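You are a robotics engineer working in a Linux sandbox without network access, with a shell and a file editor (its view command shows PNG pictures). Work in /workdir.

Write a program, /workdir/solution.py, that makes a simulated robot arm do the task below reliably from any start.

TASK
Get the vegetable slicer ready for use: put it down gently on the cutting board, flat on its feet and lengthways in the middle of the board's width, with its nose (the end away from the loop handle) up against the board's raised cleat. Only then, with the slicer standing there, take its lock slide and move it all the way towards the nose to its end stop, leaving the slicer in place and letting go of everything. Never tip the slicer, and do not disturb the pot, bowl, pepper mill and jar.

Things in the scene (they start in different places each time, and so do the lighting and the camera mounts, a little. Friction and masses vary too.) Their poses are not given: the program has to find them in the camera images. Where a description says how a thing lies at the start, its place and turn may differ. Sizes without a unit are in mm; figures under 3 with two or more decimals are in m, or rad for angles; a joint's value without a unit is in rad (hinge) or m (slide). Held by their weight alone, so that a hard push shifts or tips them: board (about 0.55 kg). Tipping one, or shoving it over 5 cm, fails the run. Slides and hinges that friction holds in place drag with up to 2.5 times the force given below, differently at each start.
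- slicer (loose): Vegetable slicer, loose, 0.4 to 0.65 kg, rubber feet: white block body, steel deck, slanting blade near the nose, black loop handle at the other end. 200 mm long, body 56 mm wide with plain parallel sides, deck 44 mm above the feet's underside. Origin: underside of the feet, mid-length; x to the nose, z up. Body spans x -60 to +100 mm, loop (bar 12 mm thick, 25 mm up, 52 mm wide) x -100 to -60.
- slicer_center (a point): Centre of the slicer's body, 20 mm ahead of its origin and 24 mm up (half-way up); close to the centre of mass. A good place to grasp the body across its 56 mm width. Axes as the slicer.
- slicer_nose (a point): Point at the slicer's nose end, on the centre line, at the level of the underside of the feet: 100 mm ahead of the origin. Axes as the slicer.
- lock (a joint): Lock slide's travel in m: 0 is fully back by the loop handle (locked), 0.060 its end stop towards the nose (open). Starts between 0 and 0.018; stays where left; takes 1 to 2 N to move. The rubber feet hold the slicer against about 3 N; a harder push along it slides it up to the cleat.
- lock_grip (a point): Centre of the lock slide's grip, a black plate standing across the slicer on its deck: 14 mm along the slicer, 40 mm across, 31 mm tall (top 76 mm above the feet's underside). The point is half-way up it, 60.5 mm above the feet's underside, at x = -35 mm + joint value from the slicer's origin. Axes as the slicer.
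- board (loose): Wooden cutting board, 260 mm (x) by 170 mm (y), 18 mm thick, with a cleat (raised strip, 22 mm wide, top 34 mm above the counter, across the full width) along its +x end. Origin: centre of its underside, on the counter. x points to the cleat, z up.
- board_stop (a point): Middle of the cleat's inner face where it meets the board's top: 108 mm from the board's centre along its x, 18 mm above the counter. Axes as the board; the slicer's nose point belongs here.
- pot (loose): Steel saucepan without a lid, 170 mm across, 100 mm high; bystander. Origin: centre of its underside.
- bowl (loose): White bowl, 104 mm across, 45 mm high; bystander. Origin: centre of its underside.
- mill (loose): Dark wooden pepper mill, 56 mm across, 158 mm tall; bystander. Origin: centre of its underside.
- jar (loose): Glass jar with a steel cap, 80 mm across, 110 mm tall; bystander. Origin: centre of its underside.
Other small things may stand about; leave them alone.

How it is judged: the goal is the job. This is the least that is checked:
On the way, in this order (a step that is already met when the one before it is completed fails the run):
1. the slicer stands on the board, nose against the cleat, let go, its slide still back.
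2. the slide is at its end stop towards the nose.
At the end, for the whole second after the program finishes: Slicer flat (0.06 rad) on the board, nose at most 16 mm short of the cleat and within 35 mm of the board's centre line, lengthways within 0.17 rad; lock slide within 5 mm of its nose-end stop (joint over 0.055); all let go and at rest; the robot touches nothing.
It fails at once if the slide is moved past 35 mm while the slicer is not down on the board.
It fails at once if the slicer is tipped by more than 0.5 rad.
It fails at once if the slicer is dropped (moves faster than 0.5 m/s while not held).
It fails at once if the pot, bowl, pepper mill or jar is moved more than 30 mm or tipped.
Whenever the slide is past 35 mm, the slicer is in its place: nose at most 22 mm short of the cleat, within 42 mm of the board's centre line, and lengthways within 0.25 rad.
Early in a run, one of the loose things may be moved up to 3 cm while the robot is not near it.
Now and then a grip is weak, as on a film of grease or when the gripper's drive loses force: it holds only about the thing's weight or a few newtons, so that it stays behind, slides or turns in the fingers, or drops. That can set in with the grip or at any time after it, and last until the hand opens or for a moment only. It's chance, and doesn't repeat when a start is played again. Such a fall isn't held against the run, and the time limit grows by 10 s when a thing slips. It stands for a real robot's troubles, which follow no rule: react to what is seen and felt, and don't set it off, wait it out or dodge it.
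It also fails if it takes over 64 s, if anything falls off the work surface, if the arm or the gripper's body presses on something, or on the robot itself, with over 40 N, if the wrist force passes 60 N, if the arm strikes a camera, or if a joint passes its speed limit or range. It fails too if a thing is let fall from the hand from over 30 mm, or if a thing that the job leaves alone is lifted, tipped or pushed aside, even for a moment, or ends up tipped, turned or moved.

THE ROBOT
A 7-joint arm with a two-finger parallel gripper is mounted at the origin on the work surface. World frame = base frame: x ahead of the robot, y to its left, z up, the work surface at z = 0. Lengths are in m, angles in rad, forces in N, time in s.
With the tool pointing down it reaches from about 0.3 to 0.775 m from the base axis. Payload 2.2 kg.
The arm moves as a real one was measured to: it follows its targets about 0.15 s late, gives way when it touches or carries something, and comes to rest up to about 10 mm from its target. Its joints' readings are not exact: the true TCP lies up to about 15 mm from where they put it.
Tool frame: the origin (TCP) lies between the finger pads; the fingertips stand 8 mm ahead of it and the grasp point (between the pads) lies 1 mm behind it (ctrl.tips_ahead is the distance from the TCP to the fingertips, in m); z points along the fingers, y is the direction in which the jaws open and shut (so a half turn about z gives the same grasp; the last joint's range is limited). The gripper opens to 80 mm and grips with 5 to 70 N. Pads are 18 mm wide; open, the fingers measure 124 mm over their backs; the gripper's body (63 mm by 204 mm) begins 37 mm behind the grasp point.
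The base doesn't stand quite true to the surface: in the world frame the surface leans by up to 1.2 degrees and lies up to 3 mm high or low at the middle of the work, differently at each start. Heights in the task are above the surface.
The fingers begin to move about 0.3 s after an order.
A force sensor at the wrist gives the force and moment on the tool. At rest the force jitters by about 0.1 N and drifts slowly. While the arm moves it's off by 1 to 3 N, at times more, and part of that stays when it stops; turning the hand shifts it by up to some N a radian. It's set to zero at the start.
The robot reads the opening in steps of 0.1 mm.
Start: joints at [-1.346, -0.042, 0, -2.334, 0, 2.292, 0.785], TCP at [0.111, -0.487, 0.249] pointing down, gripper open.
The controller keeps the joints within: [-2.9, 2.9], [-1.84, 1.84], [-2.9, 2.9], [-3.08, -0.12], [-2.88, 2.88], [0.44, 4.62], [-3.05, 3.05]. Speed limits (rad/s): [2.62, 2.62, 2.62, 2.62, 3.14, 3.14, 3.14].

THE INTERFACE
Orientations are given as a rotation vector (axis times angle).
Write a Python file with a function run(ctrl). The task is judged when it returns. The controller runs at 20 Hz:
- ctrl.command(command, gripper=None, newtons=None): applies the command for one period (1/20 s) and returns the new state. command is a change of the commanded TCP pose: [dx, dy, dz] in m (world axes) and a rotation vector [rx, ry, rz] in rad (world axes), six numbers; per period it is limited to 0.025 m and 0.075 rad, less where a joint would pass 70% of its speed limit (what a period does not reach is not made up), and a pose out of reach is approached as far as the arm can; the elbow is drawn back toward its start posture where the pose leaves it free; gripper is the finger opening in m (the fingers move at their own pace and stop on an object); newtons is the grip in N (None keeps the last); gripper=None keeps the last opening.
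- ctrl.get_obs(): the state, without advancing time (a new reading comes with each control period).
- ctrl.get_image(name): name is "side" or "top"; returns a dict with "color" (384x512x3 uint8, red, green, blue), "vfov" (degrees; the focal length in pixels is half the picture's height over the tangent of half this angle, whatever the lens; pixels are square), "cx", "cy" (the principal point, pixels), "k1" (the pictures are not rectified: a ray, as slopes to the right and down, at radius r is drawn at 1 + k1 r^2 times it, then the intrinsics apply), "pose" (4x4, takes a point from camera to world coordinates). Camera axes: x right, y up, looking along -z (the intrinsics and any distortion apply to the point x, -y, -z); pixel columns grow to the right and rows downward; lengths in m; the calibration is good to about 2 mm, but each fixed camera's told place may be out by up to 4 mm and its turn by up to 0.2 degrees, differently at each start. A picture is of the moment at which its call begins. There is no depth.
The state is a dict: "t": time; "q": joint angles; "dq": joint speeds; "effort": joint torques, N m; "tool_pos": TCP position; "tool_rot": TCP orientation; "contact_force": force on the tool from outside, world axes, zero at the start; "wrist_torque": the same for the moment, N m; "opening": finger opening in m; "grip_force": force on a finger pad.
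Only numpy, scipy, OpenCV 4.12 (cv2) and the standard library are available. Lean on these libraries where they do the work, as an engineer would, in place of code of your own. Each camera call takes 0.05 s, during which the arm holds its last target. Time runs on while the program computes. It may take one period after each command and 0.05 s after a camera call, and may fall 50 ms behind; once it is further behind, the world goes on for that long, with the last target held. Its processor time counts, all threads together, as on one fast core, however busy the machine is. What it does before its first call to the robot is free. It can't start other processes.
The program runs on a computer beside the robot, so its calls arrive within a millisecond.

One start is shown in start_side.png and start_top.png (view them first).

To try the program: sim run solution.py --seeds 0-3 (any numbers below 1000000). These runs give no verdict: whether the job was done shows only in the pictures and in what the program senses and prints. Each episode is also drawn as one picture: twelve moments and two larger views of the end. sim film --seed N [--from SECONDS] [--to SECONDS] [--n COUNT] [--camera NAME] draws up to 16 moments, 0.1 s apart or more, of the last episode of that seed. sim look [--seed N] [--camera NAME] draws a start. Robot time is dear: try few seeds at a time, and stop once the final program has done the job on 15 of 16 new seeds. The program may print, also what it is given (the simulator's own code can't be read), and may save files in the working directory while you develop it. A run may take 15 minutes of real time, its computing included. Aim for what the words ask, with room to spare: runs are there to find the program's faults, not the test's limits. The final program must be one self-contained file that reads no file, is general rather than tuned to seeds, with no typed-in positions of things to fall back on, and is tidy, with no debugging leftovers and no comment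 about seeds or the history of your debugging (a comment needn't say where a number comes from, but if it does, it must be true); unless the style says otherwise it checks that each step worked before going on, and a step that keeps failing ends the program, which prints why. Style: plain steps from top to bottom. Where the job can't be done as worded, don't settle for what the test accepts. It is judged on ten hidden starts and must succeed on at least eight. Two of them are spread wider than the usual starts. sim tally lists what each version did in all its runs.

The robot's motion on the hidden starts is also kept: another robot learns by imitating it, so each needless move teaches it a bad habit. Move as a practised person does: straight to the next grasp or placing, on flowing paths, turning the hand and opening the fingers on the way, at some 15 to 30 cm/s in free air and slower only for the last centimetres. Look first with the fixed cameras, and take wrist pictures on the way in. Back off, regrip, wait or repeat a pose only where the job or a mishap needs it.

View /workdir/start_side.png

View /workdir/start_top.png

```bash
cd /workdir; ls -la; sim --help; nproc; python3 -c "import cv2,scipy,numpy;print(cv2.__version__,scipy.__version__,numpy.__version__)"
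```

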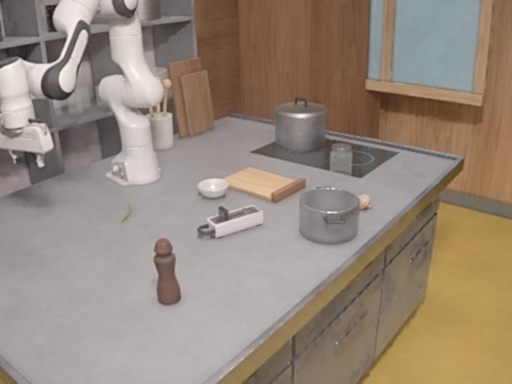

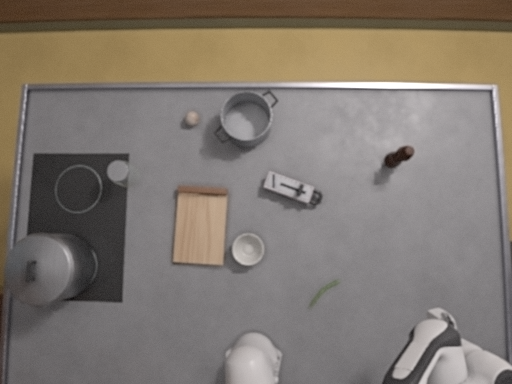

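```text
total 492
drwxr-xr-x  3 agent agent   4096 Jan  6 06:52 .
drwxr-xr-x 23 root  root    4096 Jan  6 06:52 ..
drwxr-xr-x  2 agent agent   4096 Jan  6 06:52 pics
-rw-r--r--  1 agent agent 251675 Jan  1  1970 start_side.png
-rw-r--r--  1 agent agent 233872 Jan  1  1970 start_top.png
usage: sim [-h] {run,look,film,tally} ...

positional arguments:
  {run,look,film,tally}

options:
  -h, --help            show this help message and exit
4
4.12.0 1.16.1 2.3.5
```

```bash
cd /workdir; sim run --help; sim look --help; sim film --help; sim tally --help; ls pics; sim look --seed 1; ls pics
```

```text
usage: sim run [-h] [--seeds SEEDS] [--film] program

positional arguments:
  program

options:
  -h, --help     show this help message and exit
  --seeds SEEDS
  --film
usage: sim look [-h] [--seed SEED] [--camera CAMERA]

options:
  -h, --help       show this help message and exit
  --seed SEED
  --camera CAMERA
usage: sim film [-h] [--seed SEED] [--from START] [--to STOP] [--n N]
                [--camera CAMERA]

options:
  -h, --help       show this help message and exit
  --seed SEED
  --from START
  --to STOP
  --n N
  --camera CAMERA
usage: sim tally [-h] [program]

positional arguments:
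  program

options:
  -h, --help  show this help message and exit
picture: /workdir/pics/look_1.png
look_1.png
```

View /workdir/pics/look_1.png

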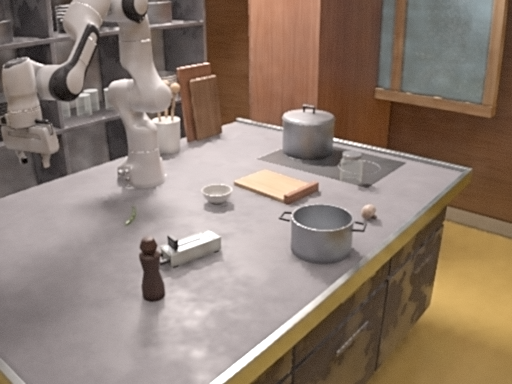

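```bash
cd /workdir; mkdir -p data; cat > capture.py <<'E'
import pickle, os, time
def run(ctrl):
    d={'obs':ctrl.get_obs(),'tips':ctrl.tips_ahead}
    for c in ('top','side'):
        d[c]=[ctrl.get_image(c) for _ in range(2)]
    n=len([f for f in os.listdir('/workdir/data') if f.startswith('s')])
    pickle.dump(d,open('/workdir/data/s%d_%d.pkl'%(time.time()*1000,os.getpid()),'wb'))
    print(d['obs'],d['tips'])
    for c in ('top','side'): print({k:v for k,v in d[c][0].items() if k!='color'})
E
time sim run capture.py --seeds 0-1; ls data pics
```

```text
seed 0: ran (1.5 s)
  peaks (forces smoothed over 0.04 s; joint_speed as a share of its limit): {'wrist_N': 0.05, 'joint_speed': 0.0}
  printed:
    {'t': 0.0, 'q': array([-1.34610907e+00, -4.24172809e-02,  1.69782735e-04, -2.33642251e+00,
           -6.40658707e-08,  2.29234796e+00,  7.85417340e-01]), 'dq': array([-0.00132716, -0.00036312, -0.00118283, -0.00035082,  0.00064679,
            0.00142808,  0.00037165]), 'effort': array([ -0.07965732, -26.78995271,  -0.1044709 ,  21.20352281,
             0.46997762,   2.40165694,   0.04890498]), 'tool_pos': array([ 0.11129402, -0.48658767,  0.24858888]), 'tool_rot': array([-2.45582023e+00,  1.95757336e+00,  2.04211467e-03]), 'contact_force': array([0., 0., 0.]), 'wrist_torque': array([-0.00266473, -0.00172365, -0.00400818]), 'grip_force': 0.0, 'opening': 0.08054599999999999} 0.008
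    {'vfov': 57.14348474800582, 'cx': 249.11471096456484, 'cy': 192.59290941299537, 'k1': -0.046354082948101234, 'pose': array([[ 0.01238721,  0.98803751, -0.15371544,  0.36981614],
           [-0.99986704,  0.01060896, -0.01238337, -0.02102199],
           [-0.01060448,  0.1538484 ,  0.98803756,  1.20974226],
           [ 0.        ,  0.        ,  0.        ,  1.        ]])}
    {'vfov': 41.817024361737225, 'cx': 256.7498399685954, 'cy': 196.5423109285399, 'k1': -0.17700615538753176, 'pose': array([[ 0.7865055 , -0.24470439,  0.56703514,  1.40826482],
           [ 0.61756965,  0.31772679, -0.71948413, -1.09856176],
           [-0.00410133,  0.91606192,  0.40101588,  0.67779973],
           [ 0.        ,  0.        ,  0.        ,  1.        ]])}
seed 1: ran (1.5 s)
  peaks (forces smoothed over 0.04 s; joint_speed as a share of its limit): {'wrist_N': 0.07, 'joint_speed': 0.0}
  printed:
    {'t': 0.0, 'q': array([-1.34609806e+00, -4.24103648e-02,  1.02101830e-04, -2.33643774e+00,
            3.04318186e-06,  2.29238071e+00,  7.85395283e-01]), 'dq': array([-0.0011779 ,  0.00025276,  0.00150426,  0.00079766,  0.00067963,
            0.00055963,  0.00068962]), 'effort': array([  0.44247627, -26.96192364,   0.4335434 ,  21.12447324,
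             0.46879348,   2.38957397,   0.04798658]), 'tool_pos': array([ 0.11126706, -0.48659404,  0.24858175]), 'tool_rot': array([-2.45578637e+00,  1.95761986e+00,  2.02392232e-03]), 'contact_force': array([0., 0., 0.]), 'wrist_torque': array([ 0.00395531, -0.00904958,  0.00267741]), 'grip_force': 0.0, 'opening': 0.08054599999999999} 0.008
    {'vfov': 57.14348474800582, 'cx': 249.11471096456484, 'cy': 192.59290941299537, 'k1': -0.046354082948101234, 'pose': array([[ 0.01457479,  0.98971153, -0.14233293,  0.39096394],
           [-0.99948226,  0.01850399,  0.02632121,  0.01367091],
           [ 0.02868413,  0.14187561,  0.98946881,  1.19326295],
           [ 0.        ,  0.        ,  0.        ,  1.        ]])}
    {'vfov': 41.817024361737225, 'cx': 256.7498399685954, 'cy': 196.5423109285399, 'k1': -0.17700615538753176, 'pose': array([[ 0.7761018 , -0.22898361,  0.58756489,  1.43565214],
           [ 0.63029944,  0.31080411, -0.71142352, -1.09256188],
           [-0.01971326,  0.92247889,  0.38554387,  0.66964725],
           [ 0.        ,  0.        ,  0.        ,  1.        ]])}
2 run
data:
s1799218362936_961.pkl
s1799218364066_960.pkl

pics:
look_1.png

real	0m4.528s
user	0m0.032s
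sys	0m0.008s
```

```bash
cd /workdir; rm data/*; cat > capture.py <<'E'
import pickle, os, time
def run(ctrl):
    d={'obs':ctrl.get_obs(),'tips':ctrl.tips_ahead}
    for c in ('top','side'):
        d[c]=[ctrl.get_image(c) for _ in range(2)]
    pickle.dump(d,open('/workdir/data/new.pkl','wb'))
E
for s in $(seq 0 23); do sim run capture.py --seeds $s >/dev/null; mv data/new.pkl data/s$s.pkl; done
cat > mont.py <<'E'
import pickle,cv2,numpy as np
for c in('top','side'):
  for k in range(2):
    ims=[pickle.load(open(f'data/s{s}.pkl','rb'))[c][0]['color'] for s in range(12*k,12*k+12)]
    m=np.vstack([np.hstack(ims[i*4:i*4+4]) for i in range(3)])
    cv2.imwrite(f'pics/m_{c}{k}.png',m[...,::-1])
E
python3 mont.py
```

View /workdir/pics/m_top0.png

View /workdir/pics/m_top1.png

View /workdir/pics/m_side0.png

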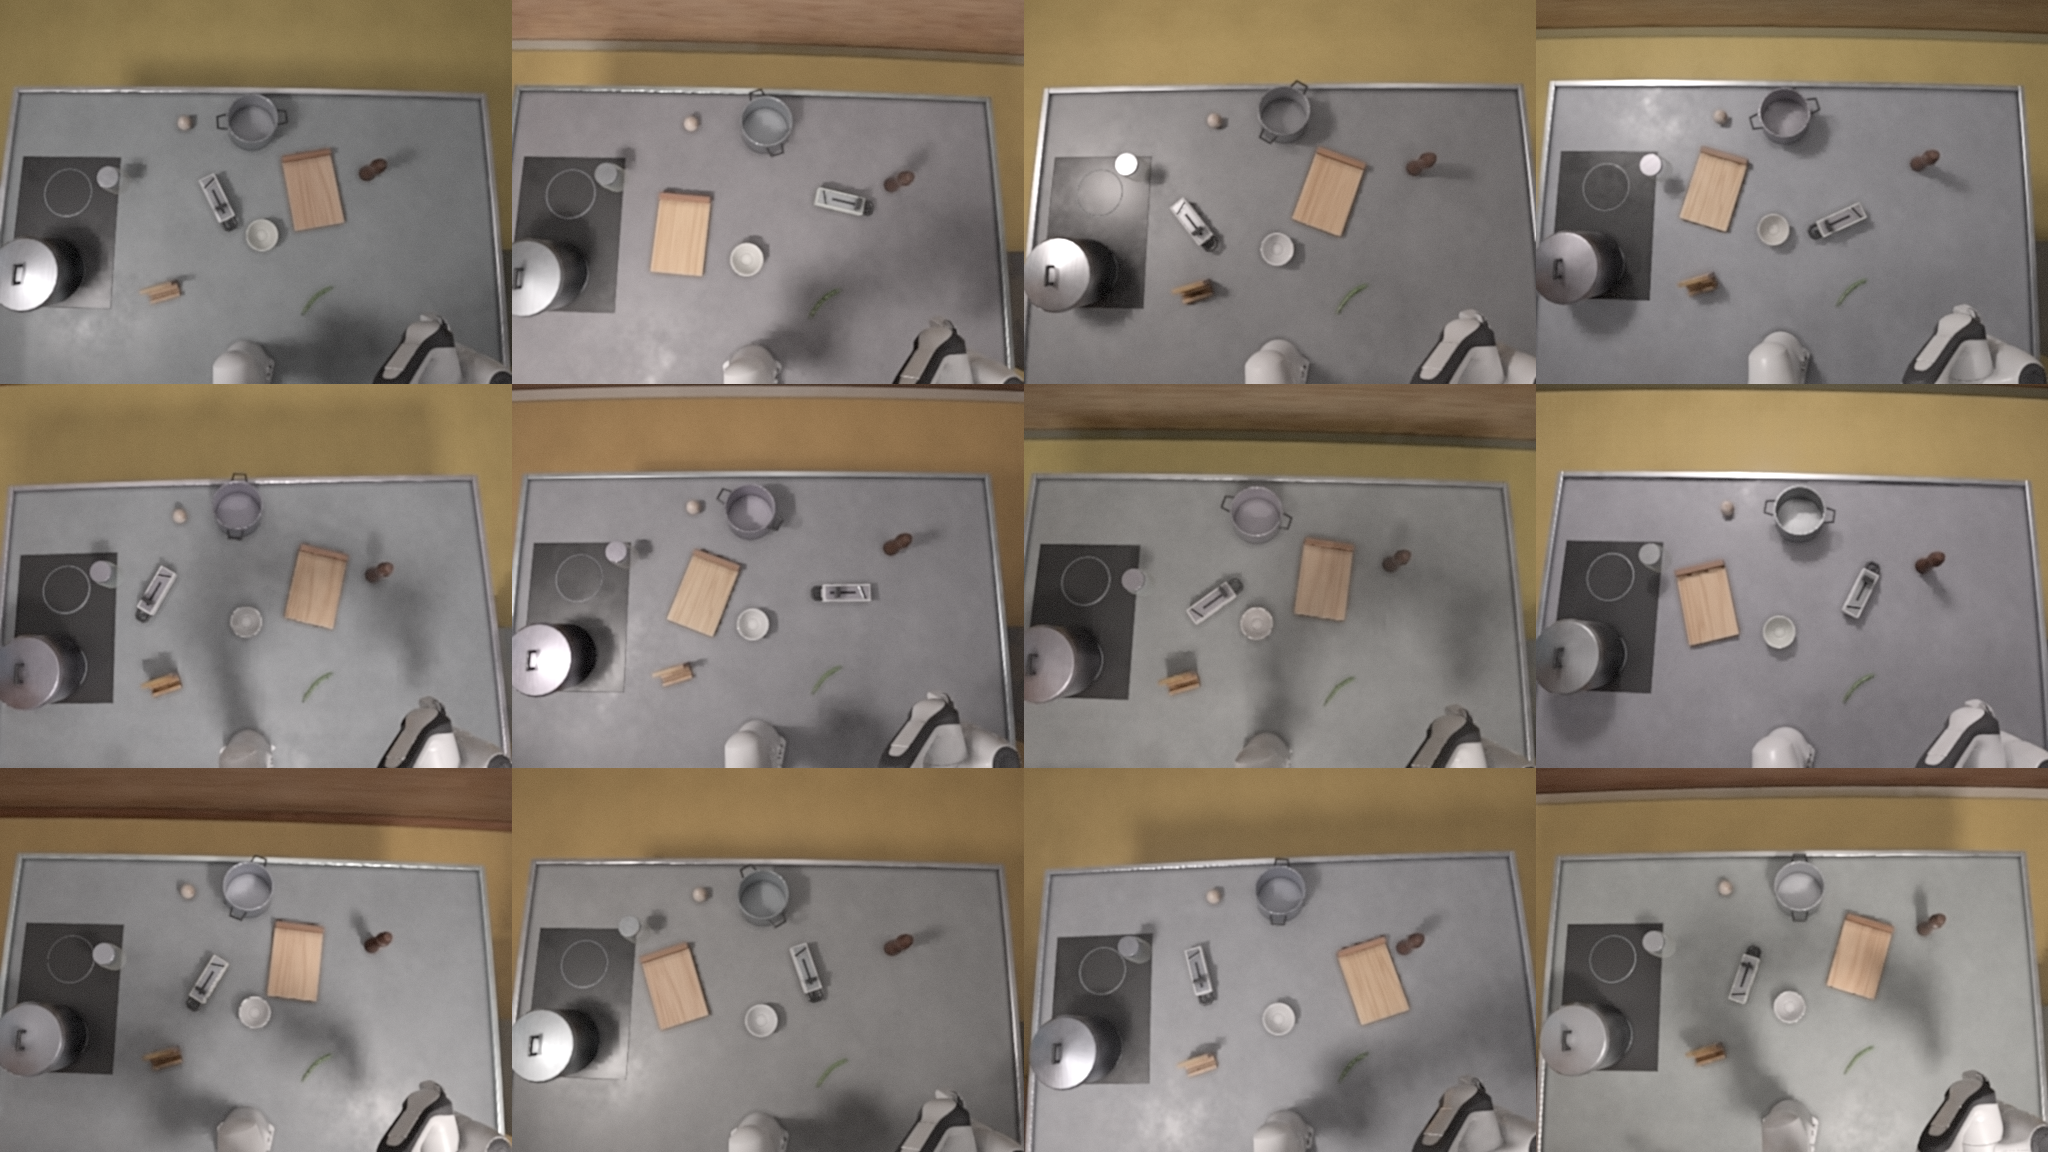

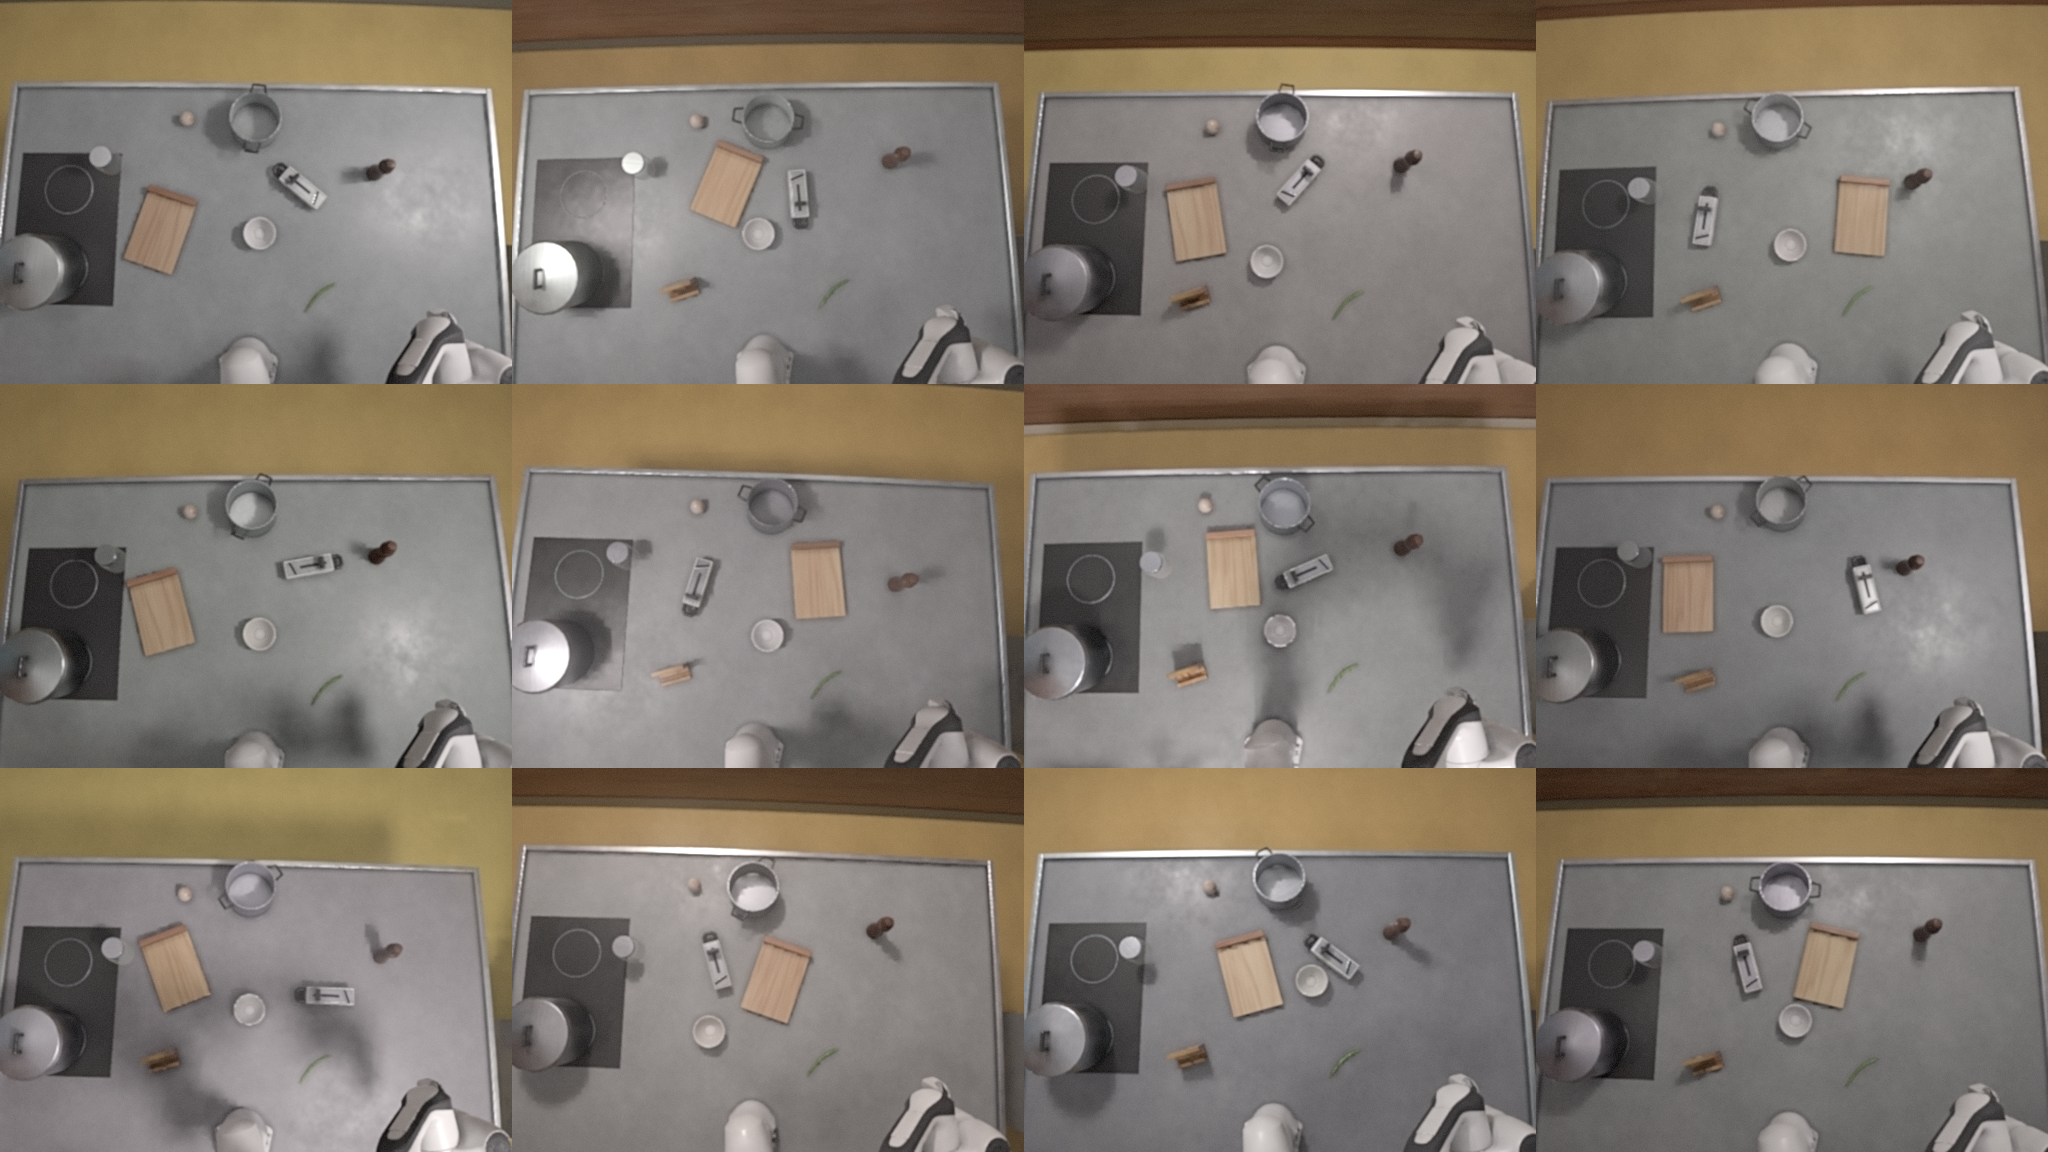

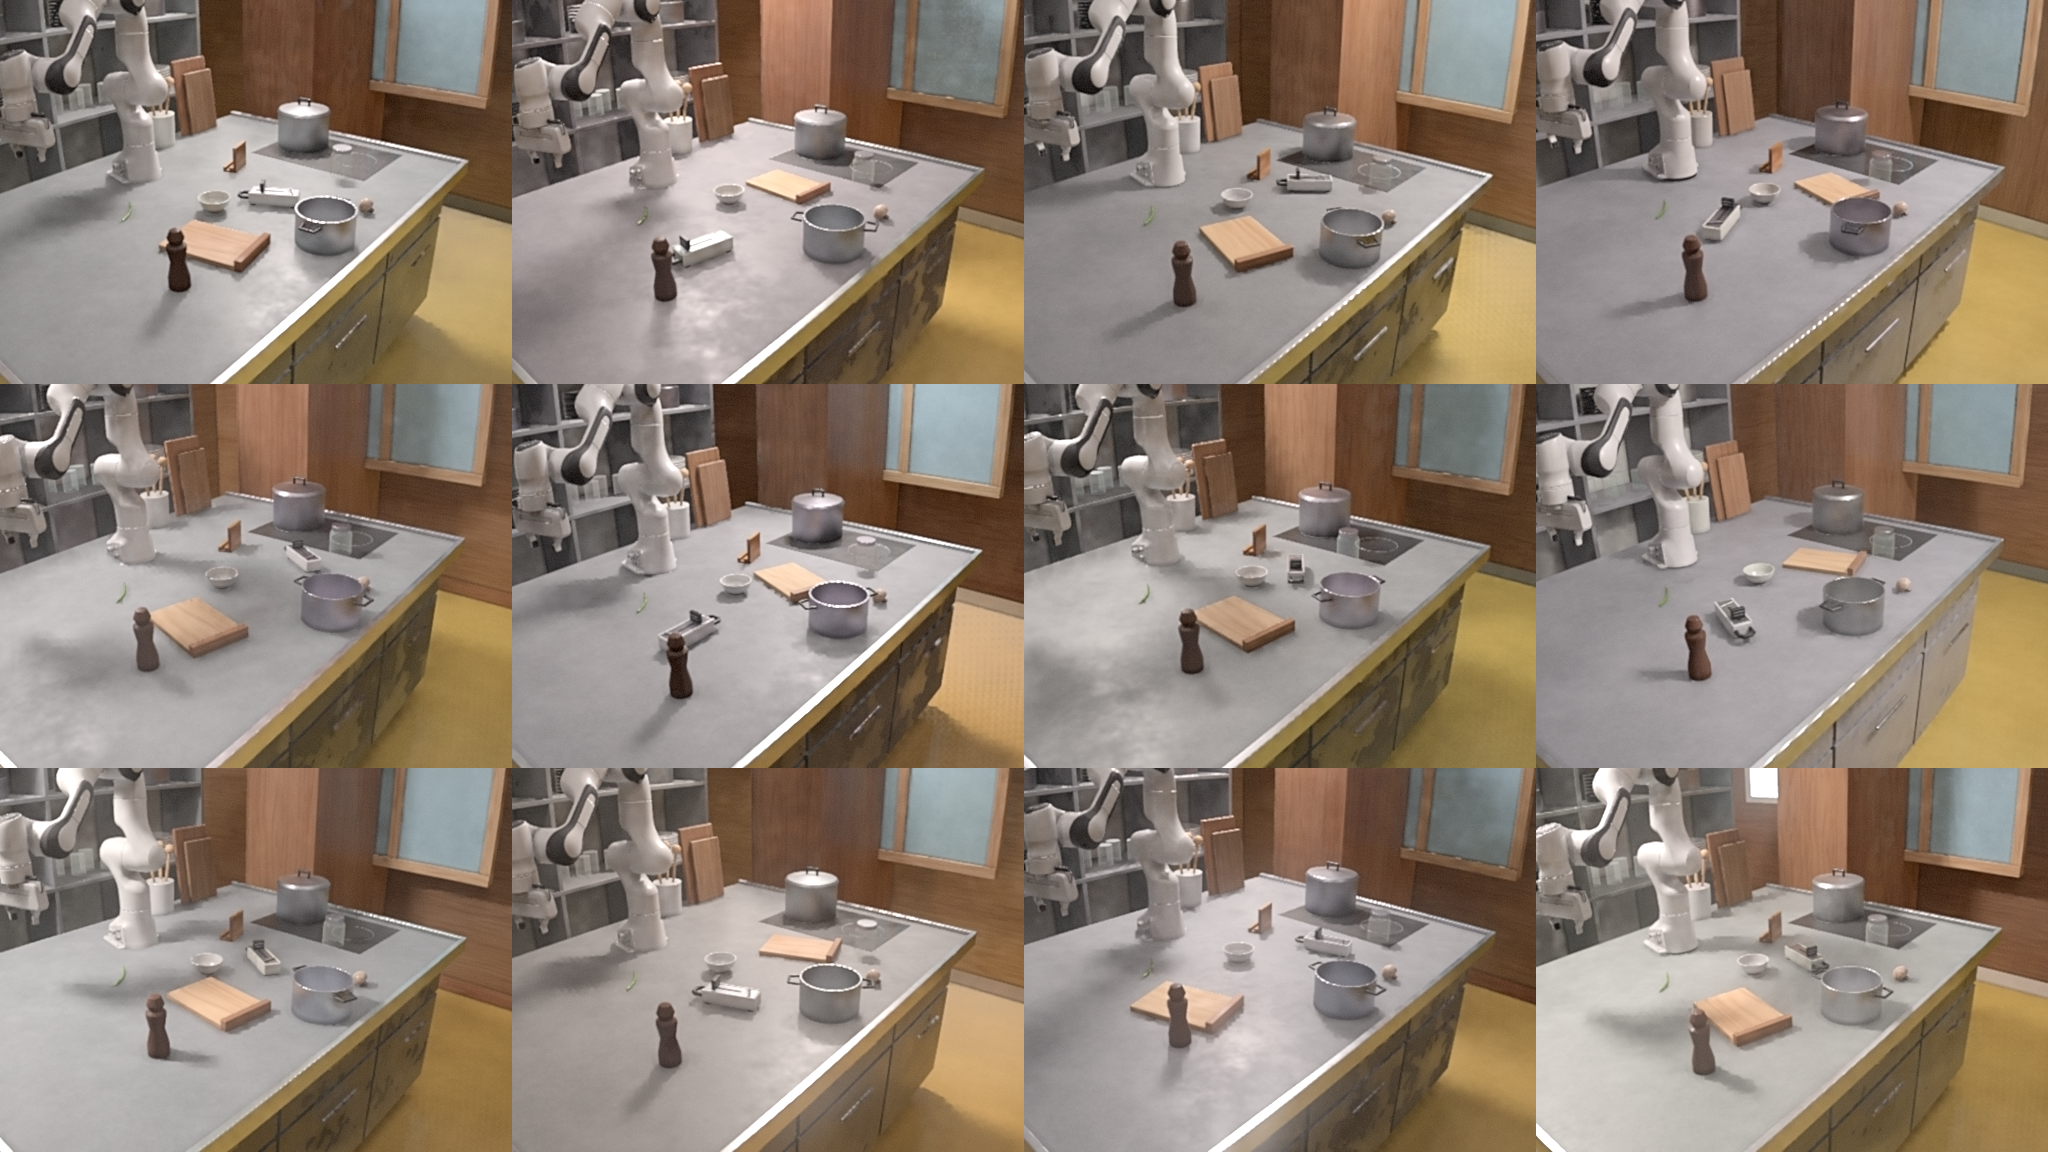

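```bash
cd /workdir; cat > zoom.py <<'E'
import pickle,cv2,numpy as np
T={0:(218,200),1:(330,201),2:(171,223),3:(302,220),4:(156,208),5:(330,208),6:(190,216),7:(325,207),8:(208,213),9:(294,203),10:(175,205),11:(209,207)}
S={0:(270,195),1:(192,246),2:(282,181),3:(186,218),4:(302,172),5:(177,248),6:(272,184),7:(198,236),8:(262,190),9:(216,226),10:(300,174),11:(270,189)}
for c,D in (('top',T),('side',S)):
    ims=[]
    for s,(u,v) in D.items():
        im=pickle.load(open(f'data/s{s}.pkl','rb'))[c][0]['color'][v-40:v+40,u-40:u+40]
        ims.append(cv2.resize(im,None,fx=6,fy=6,interpolation=cv2.INTER_CUBIC))
    cv2.imwrite(f'pics/z_{c}.png',np.vstack([np.hstack(ims[i*4:i*4+4]) for i in range(3)])[...,::-1])
d=pickle.load(open('data/s0.pkl','rb'));print((d['top'][0]['color'].astype(float)-d['top'][1]['color']).std())
E
python3 zoom.py
```

View /workdir/pics/z_top.png

View /workdir/pics/z_side.png

```text
2.6621467295426435
```

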